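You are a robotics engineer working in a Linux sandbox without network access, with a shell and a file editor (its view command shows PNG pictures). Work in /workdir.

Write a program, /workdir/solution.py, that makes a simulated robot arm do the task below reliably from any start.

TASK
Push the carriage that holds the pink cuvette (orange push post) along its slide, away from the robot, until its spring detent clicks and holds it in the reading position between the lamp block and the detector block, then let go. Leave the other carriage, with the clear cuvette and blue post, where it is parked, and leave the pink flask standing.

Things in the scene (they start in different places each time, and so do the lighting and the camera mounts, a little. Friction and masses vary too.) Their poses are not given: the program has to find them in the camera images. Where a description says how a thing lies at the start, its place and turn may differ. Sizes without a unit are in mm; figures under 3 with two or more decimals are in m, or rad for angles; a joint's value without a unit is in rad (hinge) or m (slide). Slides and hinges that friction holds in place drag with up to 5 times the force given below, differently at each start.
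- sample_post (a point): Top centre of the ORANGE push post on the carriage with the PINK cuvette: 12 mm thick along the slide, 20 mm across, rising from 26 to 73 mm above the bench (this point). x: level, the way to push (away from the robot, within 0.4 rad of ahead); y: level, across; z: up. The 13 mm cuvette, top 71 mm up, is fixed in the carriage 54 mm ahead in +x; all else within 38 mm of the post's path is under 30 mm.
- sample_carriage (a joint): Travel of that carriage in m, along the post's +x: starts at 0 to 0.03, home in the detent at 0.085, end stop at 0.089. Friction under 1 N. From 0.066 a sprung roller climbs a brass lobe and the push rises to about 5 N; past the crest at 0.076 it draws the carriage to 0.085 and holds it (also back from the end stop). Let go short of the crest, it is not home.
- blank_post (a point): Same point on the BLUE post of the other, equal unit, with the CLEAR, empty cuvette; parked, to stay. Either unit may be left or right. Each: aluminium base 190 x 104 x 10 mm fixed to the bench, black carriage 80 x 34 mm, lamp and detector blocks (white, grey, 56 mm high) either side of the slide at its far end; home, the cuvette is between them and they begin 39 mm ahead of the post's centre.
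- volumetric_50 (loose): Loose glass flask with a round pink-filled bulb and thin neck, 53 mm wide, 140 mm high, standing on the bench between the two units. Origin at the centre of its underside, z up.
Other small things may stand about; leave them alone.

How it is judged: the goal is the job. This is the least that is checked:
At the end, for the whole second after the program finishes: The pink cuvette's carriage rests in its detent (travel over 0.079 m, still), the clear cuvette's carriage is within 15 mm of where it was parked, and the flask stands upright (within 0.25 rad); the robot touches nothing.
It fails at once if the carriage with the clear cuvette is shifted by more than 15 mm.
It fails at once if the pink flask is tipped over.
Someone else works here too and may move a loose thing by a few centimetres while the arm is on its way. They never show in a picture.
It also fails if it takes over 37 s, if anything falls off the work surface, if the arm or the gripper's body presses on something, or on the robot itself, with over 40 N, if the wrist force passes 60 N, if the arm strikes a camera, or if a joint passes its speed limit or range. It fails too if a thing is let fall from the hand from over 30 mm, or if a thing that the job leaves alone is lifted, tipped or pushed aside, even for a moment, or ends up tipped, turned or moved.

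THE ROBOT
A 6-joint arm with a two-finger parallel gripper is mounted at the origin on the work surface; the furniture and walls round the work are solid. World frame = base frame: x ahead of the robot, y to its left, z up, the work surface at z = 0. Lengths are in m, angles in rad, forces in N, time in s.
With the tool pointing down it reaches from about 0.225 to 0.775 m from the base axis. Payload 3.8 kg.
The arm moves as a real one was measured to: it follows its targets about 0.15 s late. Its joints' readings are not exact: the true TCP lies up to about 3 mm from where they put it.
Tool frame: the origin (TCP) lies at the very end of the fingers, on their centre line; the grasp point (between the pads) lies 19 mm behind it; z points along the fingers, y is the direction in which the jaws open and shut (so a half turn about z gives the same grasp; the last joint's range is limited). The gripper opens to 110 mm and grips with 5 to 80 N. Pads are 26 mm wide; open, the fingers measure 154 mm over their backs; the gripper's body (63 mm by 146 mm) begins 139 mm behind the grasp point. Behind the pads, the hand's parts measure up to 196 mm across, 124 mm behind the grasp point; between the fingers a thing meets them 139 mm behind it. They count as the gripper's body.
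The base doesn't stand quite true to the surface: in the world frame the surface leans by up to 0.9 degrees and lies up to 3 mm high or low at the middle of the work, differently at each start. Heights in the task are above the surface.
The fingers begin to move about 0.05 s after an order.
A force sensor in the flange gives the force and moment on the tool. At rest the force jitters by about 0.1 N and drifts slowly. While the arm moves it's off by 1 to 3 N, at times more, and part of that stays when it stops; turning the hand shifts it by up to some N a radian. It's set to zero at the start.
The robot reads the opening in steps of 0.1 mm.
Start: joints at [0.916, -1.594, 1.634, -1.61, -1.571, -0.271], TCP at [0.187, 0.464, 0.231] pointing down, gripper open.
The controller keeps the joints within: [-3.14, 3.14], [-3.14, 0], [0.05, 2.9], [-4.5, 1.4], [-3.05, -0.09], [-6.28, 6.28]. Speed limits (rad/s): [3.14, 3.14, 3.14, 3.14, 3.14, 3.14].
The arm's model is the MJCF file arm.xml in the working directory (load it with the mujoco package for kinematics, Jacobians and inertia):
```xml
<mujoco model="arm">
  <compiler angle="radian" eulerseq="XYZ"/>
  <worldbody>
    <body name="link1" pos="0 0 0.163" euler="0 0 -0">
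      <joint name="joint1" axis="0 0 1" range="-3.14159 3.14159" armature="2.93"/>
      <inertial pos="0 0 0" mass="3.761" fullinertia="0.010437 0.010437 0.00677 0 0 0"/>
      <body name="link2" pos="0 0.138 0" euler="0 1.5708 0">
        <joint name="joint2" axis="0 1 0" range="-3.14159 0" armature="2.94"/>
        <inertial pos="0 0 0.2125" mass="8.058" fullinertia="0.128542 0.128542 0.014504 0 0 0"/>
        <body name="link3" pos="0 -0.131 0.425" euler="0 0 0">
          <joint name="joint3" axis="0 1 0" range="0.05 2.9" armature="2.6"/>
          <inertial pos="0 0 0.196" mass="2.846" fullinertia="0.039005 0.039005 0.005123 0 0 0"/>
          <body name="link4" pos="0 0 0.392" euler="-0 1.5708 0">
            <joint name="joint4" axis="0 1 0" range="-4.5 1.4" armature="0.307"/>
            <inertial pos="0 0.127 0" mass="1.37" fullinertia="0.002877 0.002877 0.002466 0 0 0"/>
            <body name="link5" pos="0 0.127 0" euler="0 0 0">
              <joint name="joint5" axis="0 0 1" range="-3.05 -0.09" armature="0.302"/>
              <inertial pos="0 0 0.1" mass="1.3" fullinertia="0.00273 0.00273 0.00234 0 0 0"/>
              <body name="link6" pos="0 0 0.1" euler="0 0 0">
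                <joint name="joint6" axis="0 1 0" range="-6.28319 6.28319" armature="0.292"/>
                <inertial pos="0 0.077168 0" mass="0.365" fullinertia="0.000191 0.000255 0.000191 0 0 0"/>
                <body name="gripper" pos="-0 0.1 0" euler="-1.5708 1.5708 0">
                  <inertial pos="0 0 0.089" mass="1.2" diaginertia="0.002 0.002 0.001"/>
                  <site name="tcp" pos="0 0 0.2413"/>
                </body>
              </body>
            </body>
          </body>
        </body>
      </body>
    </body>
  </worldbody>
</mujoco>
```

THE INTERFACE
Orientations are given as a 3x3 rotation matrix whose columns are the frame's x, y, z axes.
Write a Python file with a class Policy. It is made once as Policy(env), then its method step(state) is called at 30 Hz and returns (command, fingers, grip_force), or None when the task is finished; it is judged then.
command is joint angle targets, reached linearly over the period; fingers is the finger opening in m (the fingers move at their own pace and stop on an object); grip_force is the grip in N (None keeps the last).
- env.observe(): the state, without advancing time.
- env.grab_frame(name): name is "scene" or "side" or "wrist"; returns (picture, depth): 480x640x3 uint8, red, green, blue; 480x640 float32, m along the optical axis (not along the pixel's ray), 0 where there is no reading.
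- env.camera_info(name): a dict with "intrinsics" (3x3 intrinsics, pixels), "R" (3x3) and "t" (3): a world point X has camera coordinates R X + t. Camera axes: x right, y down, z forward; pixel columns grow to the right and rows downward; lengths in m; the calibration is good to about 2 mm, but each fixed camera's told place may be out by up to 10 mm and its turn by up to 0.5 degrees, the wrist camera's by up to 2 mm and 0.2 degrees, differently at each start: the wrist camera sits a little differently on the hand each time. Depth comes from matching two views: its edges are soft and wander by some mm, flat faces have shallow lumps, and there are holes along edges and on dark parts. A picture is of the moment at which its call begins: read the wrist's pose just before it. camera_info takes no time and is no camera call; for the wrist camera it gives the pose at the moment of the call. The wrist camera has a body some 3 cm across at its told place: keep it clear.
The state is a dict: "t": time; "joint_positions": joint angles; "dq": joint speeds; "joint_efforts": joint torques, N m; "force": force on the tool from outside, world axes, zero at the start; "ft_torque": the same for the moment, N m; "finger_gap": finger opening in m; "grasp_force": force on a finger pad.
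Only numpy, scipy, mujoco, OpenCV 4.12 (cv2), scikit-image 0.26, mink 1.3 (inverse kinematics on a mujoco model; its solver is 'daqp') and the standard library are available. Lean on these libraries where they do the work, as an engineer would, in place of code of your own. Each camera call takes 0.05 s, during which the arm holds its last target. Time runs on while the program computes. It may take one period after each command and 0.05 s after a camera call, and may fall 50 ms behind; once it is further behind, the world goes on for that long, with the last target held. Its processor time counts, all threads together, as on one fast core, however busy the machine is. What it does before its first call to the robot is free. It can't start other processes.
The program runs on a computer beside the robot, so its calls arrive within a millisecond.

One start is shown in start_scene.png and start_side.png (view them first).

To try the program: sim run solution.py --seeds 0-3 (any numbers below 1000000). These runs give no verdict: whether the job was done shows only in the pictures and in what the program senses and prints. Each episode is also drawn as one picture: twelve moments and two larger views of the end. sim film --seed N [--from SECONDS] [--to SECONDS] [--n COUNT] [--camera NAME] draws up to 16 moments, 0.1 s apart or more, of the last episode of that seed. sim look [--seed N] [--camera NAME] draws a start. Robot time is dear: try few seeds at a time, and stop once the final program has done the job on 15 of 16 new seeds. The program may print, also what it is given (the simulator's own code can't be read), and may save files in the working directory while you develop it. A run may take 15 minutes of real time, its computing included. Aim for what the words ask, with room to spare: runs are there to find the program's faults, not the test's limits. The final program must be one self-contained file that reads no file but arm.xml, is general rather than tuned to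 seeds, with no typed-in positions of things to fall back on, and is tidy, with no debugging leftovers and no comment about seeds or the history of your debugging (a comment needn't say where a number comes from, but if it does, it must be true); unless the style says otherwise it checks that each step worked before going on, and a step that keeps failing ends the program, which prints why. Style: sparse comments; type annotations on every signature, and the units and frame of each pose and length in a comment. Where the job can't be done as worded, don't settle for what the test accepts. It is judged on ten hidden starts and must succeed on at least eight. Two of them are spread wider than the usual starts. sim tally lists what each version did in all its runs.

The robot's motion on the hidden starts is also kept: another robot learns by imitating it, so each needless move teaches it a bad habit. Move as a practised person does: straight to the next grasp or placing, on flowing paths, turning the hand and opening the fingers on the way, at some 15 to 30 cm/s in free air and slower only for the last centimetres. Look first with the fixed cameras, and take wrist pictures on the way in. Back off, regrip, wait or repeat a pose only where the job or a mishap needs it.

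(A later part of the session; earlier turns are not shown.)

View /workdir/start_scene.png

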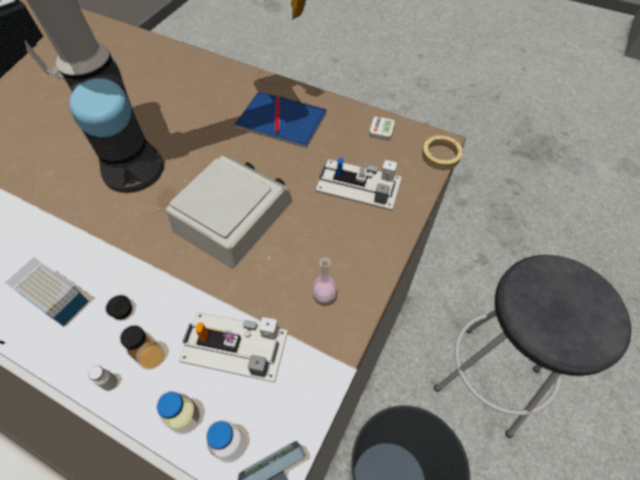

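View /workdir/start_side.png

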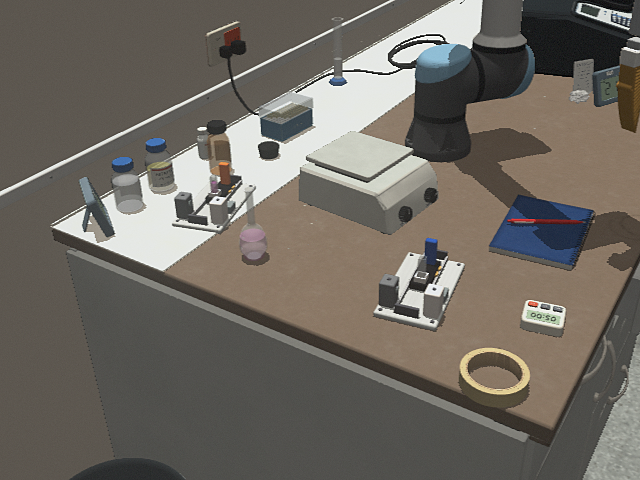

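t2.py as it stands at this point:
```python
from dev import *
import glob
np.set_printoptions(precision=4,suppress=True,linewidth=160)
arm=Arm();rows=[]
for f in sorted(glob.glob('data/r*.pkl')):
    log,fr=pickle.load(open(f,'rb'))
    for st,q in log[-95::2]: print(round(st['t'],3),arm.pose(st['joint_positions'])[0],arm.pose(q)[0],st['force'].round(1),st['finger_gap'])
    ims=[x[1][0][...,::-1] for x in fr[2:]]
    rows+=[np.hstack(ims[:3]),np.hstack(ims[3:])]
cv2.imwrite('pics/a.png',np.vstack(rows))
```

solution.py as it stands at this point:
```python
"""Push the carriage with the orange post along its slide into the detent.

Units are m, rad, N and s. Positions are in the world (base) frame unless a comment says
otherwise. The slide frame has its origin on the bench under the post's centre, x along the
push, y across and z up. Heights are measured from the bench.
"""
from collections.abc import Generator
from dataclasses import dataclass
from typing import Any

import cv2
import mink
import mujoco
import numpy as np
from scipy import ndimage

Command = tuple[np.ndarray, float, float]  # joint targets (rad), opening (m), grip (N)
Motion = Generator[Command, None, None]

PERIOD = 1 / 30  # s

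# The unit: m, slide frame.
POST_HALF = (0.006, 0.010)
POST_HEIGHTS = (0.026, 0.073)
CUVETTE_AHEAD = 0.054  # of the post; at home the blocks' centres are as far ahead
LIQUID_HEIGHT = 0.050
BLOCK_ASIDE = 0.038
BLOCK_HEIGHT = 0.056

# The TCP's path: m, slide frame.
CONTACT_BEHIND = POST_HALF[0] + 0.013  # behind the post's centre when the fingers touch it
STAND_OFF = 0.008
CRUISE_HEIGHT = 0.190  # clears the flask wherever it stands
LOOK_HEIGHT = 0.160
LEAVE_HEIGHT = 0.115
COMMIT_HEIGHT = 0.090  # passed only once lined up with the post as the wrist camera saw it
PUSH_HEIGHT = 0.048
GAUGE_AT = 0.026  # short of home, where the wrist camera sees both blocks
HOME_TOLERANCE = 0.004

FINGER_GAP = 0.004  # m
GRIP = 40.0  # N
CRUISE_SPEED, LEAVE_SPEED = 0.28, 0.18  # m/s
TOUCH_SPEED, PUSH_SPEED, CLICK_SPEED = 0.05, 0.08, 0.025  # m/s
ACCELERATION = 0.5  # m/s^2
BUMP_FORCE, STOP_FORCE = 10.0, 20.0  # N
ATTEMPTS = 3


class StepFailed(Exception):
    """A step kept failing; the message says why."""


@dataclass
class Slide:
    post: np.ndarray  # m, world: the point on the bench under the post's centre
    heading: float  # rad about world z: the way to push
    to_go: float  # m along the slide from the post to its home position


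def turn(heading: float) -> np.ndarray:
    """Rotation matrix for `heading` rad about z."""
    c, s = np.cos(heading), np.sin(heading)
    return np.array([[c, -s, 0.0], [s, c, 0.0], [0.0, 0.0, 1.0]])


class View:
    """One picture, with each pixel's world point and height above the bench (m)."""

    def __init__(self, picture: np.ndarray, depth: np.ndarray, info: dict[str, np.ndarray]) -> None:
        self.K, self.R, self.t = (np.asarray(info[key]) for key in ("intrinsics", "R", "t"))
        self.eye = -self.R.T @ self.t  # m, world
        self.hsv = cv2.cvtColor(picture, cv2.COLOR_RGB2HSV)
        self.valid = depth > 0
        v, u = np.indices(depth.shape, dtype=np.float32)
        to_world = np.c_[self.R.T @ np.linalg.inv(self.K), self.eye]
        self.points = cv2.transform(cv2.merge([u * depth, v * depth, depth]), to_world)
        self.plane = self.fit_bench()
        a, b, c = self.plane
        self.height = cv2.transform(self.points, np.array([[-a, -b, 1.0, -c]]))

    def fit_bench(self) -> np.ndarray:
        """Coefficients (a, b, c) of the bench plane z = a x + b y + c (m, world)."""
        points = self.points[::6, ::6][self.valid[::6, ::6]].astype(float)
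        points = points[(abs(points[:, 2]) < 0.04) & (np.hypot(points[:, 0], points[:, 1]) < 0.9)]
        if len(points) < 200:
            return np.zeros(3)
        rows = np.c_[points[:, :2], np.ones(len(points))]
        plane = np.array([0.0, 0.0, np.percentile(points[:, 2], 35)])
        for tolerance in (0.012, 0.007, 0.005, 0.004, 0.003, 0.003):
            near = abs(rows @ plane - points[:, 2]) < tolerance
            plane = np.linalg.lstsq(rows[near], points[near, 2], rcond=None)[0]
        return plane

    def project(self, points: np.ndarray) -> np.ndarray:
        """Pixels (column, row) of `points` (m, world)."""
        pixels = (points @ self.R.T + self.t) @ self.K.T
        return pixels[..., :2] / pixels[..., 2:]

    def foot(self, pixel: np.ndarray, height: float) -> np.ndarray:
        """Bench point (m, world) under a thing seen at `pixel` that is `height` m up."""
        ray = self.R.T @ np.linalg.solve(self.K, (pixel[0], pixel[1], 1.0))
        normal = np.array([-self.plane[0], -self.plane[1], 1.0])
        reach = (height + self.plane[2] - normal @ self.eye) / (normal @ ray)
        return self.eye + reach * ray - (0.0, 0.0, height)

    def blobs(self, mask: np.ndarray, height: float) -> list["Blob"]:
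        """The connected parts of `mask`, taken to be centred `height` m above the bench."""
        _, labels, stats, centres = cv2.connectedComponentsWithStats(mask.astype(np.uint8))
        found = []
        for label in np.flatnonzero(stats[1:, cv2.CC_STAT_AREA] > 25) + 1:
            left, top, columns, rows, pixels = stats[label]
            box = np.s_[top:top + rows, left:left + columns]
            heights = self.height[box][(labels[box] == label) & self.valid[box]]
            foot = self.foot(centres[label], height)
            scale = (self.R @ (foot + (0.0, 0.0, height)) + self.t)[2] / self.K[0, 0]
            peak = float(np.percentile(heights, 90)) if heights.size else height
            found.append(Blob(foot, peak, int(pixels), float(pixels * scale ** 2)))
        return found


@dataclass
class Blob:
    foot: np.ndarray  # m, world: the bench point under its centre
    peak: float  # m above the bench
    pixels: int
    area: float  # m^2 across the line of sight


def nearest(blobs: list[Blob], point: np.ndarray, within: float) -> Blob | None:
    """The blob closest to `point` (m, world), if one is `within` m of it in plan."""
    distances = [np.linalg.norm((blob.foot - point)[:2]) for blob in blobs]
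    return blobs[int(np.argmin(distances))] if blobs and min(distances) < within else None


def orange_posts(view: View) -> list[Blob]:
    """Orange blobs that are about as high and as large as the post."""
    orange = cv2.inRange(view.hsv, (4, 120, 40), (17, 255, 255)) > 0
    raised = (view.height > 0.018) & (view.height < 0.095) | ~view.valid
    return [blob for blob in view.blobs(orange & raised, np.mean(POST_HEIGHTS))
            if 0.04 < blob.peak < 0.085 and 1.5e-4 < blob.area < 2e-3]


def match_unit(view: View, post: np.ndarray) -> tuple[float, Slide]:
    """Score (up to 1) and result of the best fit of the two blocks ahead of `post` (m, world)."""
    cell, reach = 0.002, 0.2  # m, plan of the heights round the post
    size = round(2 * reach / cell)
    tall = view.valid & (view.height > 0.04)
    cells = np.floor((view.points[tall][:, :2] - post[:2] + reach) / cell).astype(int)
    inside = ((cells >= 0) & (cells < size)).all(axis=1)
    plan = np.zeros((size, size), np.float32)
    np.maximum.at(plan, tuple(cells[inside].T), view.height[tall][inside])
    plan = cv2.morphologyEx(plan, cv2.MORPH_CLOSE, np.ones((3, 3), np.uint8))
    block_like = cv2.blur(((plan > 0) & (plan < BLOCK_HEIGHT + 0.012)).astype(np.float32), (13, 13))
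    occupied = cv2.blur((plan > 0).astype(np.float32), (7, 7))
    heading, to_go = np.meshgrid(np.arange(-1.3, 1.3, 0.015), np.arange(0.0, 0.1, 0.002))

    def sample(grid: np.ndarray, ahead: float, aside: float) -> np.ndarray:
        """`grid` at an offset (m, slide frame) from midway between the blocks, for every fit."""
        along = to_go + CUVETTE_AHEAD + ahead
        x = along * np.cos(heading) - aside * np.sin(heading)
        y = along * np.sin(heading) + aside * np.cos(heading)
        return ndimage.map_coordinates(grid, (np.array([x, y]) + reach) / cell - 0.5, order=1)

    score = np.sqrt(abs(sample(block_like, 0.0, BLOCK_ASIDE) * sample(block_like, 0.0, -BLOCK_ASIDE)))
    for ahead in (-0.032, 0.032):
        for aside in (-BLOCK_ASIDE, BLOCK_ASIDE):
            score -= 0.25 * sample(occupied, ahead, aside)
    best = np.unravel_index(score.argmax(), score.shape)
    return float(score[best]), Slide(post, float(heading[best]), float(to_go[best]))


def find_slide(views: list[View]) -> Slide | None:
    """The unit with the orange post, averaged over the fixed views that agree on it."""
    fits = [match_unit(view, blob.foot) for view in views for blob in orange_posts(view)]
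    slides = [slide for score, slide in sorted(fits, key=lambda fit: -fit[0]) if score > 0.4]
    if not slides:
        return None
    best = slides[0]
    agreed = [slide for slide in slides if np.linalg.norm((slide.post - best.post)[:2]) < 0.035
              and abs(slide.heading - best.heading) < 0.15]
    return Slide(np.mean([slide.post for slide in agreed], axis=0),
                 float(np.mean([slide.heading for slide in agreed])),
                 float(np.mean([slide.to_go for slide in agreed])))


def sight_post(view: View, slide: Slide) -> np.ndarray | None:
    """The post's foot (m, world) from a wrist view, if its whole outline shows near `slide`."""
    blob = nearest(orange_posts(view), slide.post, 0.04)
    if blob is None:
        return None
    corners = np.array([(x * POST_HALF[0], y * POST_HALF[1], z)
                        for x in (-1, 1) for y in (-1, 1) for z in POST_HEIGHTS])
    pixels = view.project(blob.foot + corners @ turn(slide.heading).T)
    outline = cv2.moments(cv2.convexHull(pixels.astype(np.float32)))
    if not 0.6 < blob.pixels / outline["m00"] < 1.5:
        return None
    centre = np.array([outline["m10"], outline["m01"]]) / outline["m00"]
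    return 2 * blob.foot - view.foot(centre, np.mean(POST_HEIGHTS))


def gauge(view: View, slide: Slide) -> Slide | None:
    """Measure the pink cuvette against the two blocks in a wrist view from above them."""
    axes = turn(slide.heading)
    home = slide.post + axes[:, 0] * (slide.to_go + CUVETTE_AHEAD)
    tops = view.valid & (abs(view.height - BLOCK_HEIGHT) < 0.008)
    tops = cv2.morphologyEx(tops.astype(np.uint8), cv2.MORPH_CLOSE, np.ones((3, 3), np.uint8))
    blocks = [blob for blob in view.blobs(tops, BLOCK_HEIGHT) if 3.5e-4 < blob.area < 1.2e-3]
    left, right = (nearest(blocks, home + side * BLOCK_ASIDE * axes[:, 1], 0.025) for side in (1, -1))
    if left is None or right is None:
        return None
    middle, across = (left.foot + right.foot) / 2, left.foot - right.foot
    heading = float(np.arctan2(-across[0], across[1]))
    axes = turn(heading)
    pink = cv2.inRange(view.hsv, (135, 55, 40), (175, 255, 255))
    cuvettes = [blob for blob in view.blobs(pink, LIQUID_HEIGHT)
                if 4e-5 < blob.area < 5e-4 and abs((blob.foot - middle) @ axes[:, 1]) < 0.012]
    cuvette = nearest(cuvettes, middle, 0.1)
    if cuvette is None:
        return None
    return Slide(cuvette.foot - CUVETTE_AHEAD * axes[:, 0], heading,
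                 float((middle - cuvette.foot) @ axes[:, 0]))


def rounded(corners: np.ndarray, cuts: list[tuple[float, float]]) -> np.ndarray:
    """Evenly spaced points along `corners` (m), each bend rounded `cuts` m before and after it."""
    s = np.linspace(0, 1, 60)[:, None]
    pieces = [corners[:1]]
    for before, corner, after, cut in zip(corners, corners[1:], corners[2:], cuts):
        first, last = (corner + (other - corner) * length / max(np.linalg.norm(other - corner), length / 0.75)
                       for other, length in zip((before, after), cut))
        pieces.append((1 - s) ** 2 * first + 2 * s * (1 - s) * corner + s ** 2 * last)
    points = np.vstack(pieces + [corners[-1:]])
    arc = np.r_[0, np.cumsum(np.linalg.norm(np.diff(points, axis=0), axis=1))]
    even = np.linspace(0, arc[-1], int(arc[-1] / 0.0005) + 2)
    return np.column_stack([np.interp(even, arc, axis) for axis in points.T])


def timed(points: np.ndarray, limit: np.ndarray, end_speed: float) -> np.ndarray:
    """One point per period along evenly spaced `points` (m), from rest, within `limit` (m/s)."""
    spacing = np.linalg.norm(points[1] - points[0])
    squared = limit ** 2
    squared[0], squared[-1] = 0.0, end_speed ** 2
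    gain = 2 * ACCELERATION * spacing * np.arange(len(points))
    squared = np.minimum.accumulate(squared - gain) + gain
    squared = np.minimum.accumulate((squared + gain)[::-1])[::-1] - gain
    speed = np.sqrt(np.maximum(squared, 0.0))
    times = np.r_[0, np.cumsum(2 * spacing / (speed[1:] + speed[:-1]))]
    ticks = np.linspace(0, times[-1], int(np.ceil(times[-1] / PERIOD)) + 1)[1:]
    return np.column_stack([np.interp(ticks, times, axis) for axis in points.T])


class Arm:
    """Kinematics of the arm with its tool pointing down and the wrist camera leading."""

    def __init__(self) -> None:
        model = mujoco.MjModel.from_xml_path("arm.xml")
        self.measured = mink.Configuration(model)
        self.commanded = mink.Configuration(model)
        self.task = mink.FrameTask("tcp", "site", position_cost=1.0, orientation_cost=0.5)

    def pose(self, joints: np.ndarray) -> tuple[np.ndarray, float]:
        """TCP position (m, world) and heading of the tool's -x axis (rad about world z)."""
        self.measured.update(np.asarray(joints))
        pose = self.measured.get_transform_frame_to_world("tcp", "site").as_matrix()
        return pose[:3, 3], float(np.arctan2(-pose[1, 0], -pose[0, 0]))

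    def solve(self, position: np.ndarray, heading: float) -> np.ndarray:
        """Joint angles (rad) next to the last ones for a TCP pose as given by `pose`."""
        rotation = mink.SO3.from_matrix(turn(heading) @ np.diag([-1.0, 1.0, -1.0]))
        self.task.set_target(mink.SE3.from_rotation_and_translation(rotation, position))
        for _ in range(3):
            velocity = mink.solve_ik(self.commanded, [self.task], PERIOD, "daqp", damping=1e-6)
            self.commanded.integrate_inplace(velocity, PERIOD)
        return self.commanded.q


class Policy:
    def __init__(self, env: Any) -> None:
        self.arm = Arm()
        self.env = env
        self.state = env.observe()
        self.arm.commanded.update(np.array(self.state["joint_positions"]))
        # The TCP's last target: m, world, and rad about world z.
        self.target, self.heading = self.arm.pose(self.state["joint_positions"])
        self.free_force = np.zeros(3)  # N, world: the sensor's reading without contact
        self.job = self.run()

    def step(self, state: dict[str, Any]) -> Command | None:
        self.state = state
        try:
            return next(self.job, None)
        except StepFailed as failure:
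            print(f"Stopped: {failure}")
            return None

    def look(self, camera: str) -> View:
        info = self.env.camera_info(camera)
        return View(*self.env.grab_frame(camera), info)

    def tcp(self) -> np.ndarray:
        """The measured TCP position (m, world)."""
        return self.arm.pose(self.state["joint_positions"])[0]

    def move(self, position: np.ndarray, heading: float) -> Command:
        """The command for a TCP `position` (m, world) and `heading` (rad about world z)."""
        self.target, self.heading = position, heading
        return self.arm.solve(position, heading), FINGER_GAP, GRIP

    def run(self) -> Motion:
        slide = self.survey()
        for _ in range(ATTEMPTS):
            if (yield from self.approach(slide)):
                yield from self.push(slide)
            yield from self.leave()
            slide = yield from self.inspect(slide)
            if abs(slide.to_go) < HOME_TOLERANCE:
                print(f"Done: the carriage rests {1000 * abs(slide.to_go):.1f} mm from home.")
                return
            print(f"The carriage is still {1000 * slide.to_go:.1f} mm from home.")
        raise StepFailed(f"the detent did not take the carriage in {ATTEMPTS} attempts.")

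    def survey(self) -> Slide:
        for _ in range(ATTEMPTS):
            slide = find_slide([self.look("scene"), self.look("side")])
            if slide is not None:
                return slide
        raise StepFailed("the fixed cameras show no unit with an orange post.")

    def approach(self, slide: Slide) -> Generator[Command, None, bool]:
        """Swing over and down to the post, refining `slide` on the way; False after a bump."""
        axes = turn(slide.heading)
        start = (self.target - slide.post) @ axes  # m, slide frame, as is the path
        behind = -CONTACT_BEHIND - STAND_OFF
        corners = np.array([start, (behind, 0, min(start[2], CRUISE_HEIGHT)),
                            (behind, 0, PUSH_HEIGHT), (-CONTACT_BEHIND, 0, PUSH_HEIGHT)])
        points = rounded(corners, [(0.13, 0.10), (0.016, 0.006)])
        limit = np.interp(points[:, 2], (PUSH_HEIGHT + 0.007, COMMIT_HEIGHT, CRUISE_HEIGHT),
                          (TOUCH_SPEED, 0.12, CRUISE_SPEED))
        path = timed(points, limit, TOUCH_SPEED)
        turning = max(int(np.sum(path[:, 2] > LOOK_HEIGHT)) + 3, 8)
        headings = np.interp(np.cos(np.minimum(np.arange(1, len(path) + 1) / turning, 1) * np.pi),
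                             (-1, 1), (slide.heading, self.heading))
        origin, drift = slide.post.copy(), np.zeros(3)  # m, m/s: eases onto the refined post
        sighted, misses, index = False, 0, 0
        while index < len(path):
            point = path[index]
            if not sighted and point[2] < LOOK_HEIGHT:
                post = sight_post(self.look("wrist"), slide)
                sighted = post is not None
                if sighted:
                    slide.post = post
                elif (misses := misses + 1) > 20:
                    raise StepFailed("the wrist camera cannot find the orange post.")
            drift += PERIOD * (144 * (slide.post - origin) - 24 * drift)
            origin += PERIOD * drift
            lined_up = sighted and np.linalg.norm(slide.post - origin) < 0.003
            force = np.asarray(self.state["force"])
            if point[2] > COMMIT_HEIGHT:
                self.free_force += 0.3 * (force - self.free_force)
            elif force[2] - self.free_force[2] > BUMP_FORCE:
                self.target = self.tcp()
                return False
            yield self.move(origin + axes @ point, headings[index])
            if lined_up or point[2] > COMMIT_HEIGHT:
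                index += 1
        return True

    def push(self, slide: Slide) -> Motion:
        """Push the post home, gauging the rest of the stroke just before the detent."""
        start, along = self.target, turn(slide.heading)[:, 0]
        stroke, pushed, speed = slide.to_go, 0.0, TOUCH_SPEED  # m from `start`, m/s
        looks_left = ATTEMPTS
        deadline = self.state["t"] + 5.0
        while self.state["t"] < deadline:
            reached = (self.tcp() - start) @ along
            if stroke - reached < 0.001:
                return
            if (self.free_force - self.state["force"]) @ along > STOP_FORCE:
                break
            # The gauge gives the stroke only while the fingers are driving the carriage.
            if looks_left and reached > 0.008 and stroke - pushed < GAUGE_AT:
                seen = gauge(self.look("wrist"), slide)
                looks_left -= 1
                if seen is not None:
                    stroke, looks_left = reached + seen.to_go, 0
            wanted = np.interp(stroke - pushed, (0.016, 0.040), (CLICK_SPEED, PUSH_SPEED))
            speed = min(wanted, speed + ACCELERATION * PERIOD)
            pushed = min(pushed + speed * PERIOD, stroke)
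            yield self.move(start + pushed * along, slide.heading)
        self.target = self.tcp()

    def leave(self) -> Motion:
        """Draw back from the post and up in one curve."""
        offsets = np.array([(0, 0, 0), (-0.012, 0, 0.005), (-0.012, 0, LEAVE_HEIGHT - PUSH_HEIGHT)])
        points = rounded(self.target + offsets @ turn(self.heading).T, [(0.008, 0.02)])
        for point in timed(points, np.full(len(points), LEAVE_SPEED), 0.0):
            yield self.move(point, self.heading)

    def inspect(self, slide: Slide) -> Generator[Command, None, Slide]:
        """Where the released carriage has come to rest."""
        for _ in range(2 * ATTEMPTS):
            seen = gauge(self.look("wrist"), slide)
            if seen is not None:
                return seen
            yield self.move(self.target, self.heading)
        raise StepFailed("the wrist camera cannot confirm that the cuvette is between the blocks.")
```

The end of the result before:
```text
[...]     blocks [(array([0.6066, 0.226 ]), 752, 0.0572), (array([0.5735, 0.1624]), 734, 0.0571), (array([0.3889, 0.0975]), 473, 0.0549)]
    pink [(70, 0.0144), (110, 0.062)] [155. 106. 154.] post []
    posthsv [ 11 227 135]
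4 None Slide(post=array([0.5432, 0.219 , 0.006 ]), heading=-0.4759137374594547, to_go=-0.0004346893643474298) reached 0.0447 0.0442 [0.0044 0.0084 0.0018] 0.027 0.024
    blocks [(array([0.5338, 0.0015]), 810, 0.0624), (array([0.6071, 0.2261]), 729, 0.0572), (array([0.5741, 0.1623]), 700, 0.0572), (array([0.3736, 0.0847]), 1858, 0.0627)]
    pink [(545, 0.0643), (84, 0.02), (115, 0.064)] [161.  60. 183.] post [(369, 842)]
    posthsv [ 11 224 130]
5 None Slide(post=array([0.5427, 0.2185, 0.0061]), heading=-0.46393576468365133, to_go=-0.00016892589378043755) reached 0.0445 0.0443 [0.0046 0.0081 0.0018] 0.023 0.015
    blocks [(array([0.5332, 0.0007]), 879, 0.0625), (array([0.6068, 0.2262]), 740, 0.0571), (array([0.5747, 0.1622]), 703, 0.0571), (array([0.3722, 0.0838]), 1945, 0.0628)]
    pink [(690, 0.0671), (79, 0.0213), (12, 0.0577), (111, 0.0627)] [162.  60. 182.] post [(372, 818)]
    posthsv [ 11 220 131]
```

```bash
cd /workdir; python3 - <<'E'
s=open('solution.py').read()
def rep(a,b):
    global s
    assert s.count(a)==1,a
    s=s.replace(a,b)
rep("BLOCK_ASIDE = 0.038","BLOCK_ASIDE = 0.036")
blob=s[s.index("@dataclass\nclass Blob"):s.index("def nearest")]
rep(blob,"")
rep("def turn(",blob+"def turn(")
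rep('list["Blob"]','list[Blob]')
rep('"""The connected parts of `mask`, taken','"""The parts of `mask` that are wholly in view, taken')
rep("""            box = np.s_[top""","""            if min(left, top, mask.shape[1] - left - columns, mask.shape[0] - top - rows) < 3:
                continue
            box = np.s_[top""")
rep("if heights.size else height","if heights.size else 0.0")
rep("(135, 55, 40), (175, 255, 255)","(135, 45, 45), (179, 255, 255)")
rep("if abs(slide.to_go) < HOME","if slide.to_go < HOME")
rep("        looks_left = ATTEMPTS\n","        gauge_at = GAUGE_AT\n")
rep("""            if looks_left and reached > 0.008 and stroke - pushed < GAUGE_AT:
                seen = gauge(self.look("wrist"), slide)
                looks_left -= 1
                if seen is not None:
                    stroke, looks_left = reached + seen.to_go, 0
""","""            if reached > 0.008 and stroke - pushed < gauge_at:
                seen = gauge(self.look("wrist"), slide)
                if seen is None:
                    gauge_at -= 0.006
                else:
                    stroke, gauge_at = reached + seen.to_go, -np.inf
""")
open('solution.py','w').write(s)
E
cat > wrap.py <<'E'


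import pickle
_P=Policy;_g=gauge;_s=sight_post;_f=find_slide
np.set_printoptions(precision=4,suppress=True)
def gauge(v,s):
    r=_g(v,s);print('gauge',r);return r
def sight_post(v,s):
    r=_s(v,s);print('sight',r);return r
def find_slide(v):
    r=_f(v);print('find',r);return r
class Env:
    def __init__(s,e): s.e=e;s.fr=[]
    def observe(s): return s.e.observe()
    def camera_info(s,n): return s.e.camera_info(n)
    def grab_frame(s,n):
        i=s.e.camera_info(n);st=s.e.observe();f=s.e.grab_frame(n);s.fr.append((n,f,i,st));return f
class Policy(_P):
    def __init__(s,env): s.log=[];super().__init__(Env(env))
    def step(s,st):
        c=super().step(st)
        if c is None:
            n=np.random.default_rng().integers(1e6);print('log',n);pickle.dump((s.log,s.env.fr),open(f'data/s{n}.pkl','wb'))
        else: s.log.append((st,c[0]))
        return c
E
cat solution.py wrap.py > dev.py; sim run dev.py --seeds 2-5
cat > t4.py <<'E'
from solution import *
import pickle,glob
arm=Arm();F=sorted(glob.glob('data/s*.pkl'))
img=np.full((300*len(F),1600,3),255,np.uint8)
for k,f in enumerate(F):
    log,fr=pickle.load(open(f,'rb'));t=np.array([s['t'] for s,_ in log])
    P=np.array([arm.pose(s['joint_positions'])[0] for s,_ in log]);h=arm.pose(log[-1][1])[1]
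    v=np.linalg.norm(np.diff(P,axis=0),axis=1)/np.diff(t)
    Fo=np.array([s['force'] for s,_ in log]);fa=-(Fo-Fo[-1])@turn(h)[:,0];fz=Fo[:,2]-Fo[-1,2]
    for y,c in((np.r_[0,v]*800,(0,0,255)),(P[:,2]*1000,(255,0,0)),(fa*10+50,(0,150,0)),(fz*10+150,(150,150,150))):
        cv2.polylines(img,[np.c_[t*200,300*k+290-y].astype(np.int32)],False,c,1,cv2.LINE_AA)
    cv2.putText(img,f,(1300,300*k+30),0,.6,(0,0,0))
    print(f,np.diff(t)[np.diff(t)>.04])
cv2.imwrite('pics/a.png',img)
E
python3 t4.py
```

View /workdir/pics/a.png

```text
seed 2: ran (6.85 s)
  peaks (forces smoothed over 0.04 s; joint_speed as a share of its limit): {'wrist_N': 8.89, 'joint_speed': 0.33}
  printed:
    find Slide(post=array([ 0.5426,  0.1609, -0.0061]), heading=-0.8125000000000032, to_go=0.065)
    sight [0.5401 0.1552 0.0038]
    gauge Slide(post=array([0.5614, 0.1333, 0.0026]), heading=-0.820497871869493, to_go=0.03245383902032903)
    gauge Slide(post=array([0.5839, 0.1083, 0.0028]), heading=-0.8164354106554008, to_go=-0.0003920873457886877)
    Done: the carriage rests 0.4 mm from home.
    log 348870
seed 3: ran (7.98 s)
  peaks (forces smoothed over 0.04 s; joint_speed as a share of its limit): {'wrist_N': 9.77, 'joint_speed': 0.31}; upsets: ['volumetric_50 was moved 25 mm at 4.2 s']
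  printed:
    find Slide(post=array([ 0.3972, -0.2004, -0.0043]), heading=0.3199999999999894, to_go=0.077)
    sight [ 0.3952 -0.2036 -0.0021]
    gauge Slide(post=array([ 0.4361, -0.1902, -0.0013]), heading=0.3074403862335092, to_go=0.037701513081560875)
    gauge Slide(post=array([ 0.4734, -0.1787, -0.0008]), heading=0.3119297574348769, to_go=-0.00033839767927592)
    Done: the carriage rests 0.3 mm from home.
    log 99150
seed 4: ran (6.48 s)
  peaks (forces smoothed over 0.04 s; joint_speed as a share of its limit): {'wrist_N': 11.36, 'joint_speed': 0.22}
  printed:
    find Slide(post=array([0.4678, 0.2757, 0.0037]), heading=-0.010000000000008447, to_go=0.066)
    sight [0.4734 0.2812 0.0028]
    gauge Slide(post=array([0.5059, 0.2811, 0.0016]), heading=-0.0008226963952078637, to_go=0.03490699194112853)
    gauge Slide(post=array([0.54  , 0.281 , 0.0016]), heading=-0.0013621569199859223, to_go=0.0016129759490322913)
    Done: the carriage rests 1.6 mm from home.
    log 149780
seed 5: ran (7.98 s)
  peaks (forces smoothed over 0.04 s; joint_speed as a share of its limit): {'wrist_N': 11.52, 'joint_speed': 0.26}
  printed:
    find Slide(post=array([ 0.5188, -0.2618, -0.0024]), heading=0.10249999999999082, to_go=0.05)
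    sight [ 0.5136 -0.2608 -0.001 ]
    gauge Slide(post=array([ 0.5312, -0.2591, -0.0019]), heading=0.08379509035888792, to_go=0.03607679796955771)
    gauge Slide(post=array([ 0.5663, -0.256 , -0.0014]), heading=0.07726887783501485, to_go=0.0018000021351752603)
    Done: the carriage rests 1.8 mm from home.
    log 440489
seed 2 drawn, picture: /workdir/pics/film_14_2.png
seed 3 drawn, picture: /workdir/pics/film_14_3.png
seed 4 drawn, picture: /workdir/pics/film_14_4.png
seed 5 drawn, picture: /workdir/pics/film_14_5.png
4 run
data/s149780.pkl [0.1333 0.0833 0.0833]
data/s348870.pkl [0.1333 0.0834 0.0834]
data/s440489.pkl [0.1333 0.0833 0.0833]
data/s99150.pkl [0.1333 0.0834 0.0833]
```

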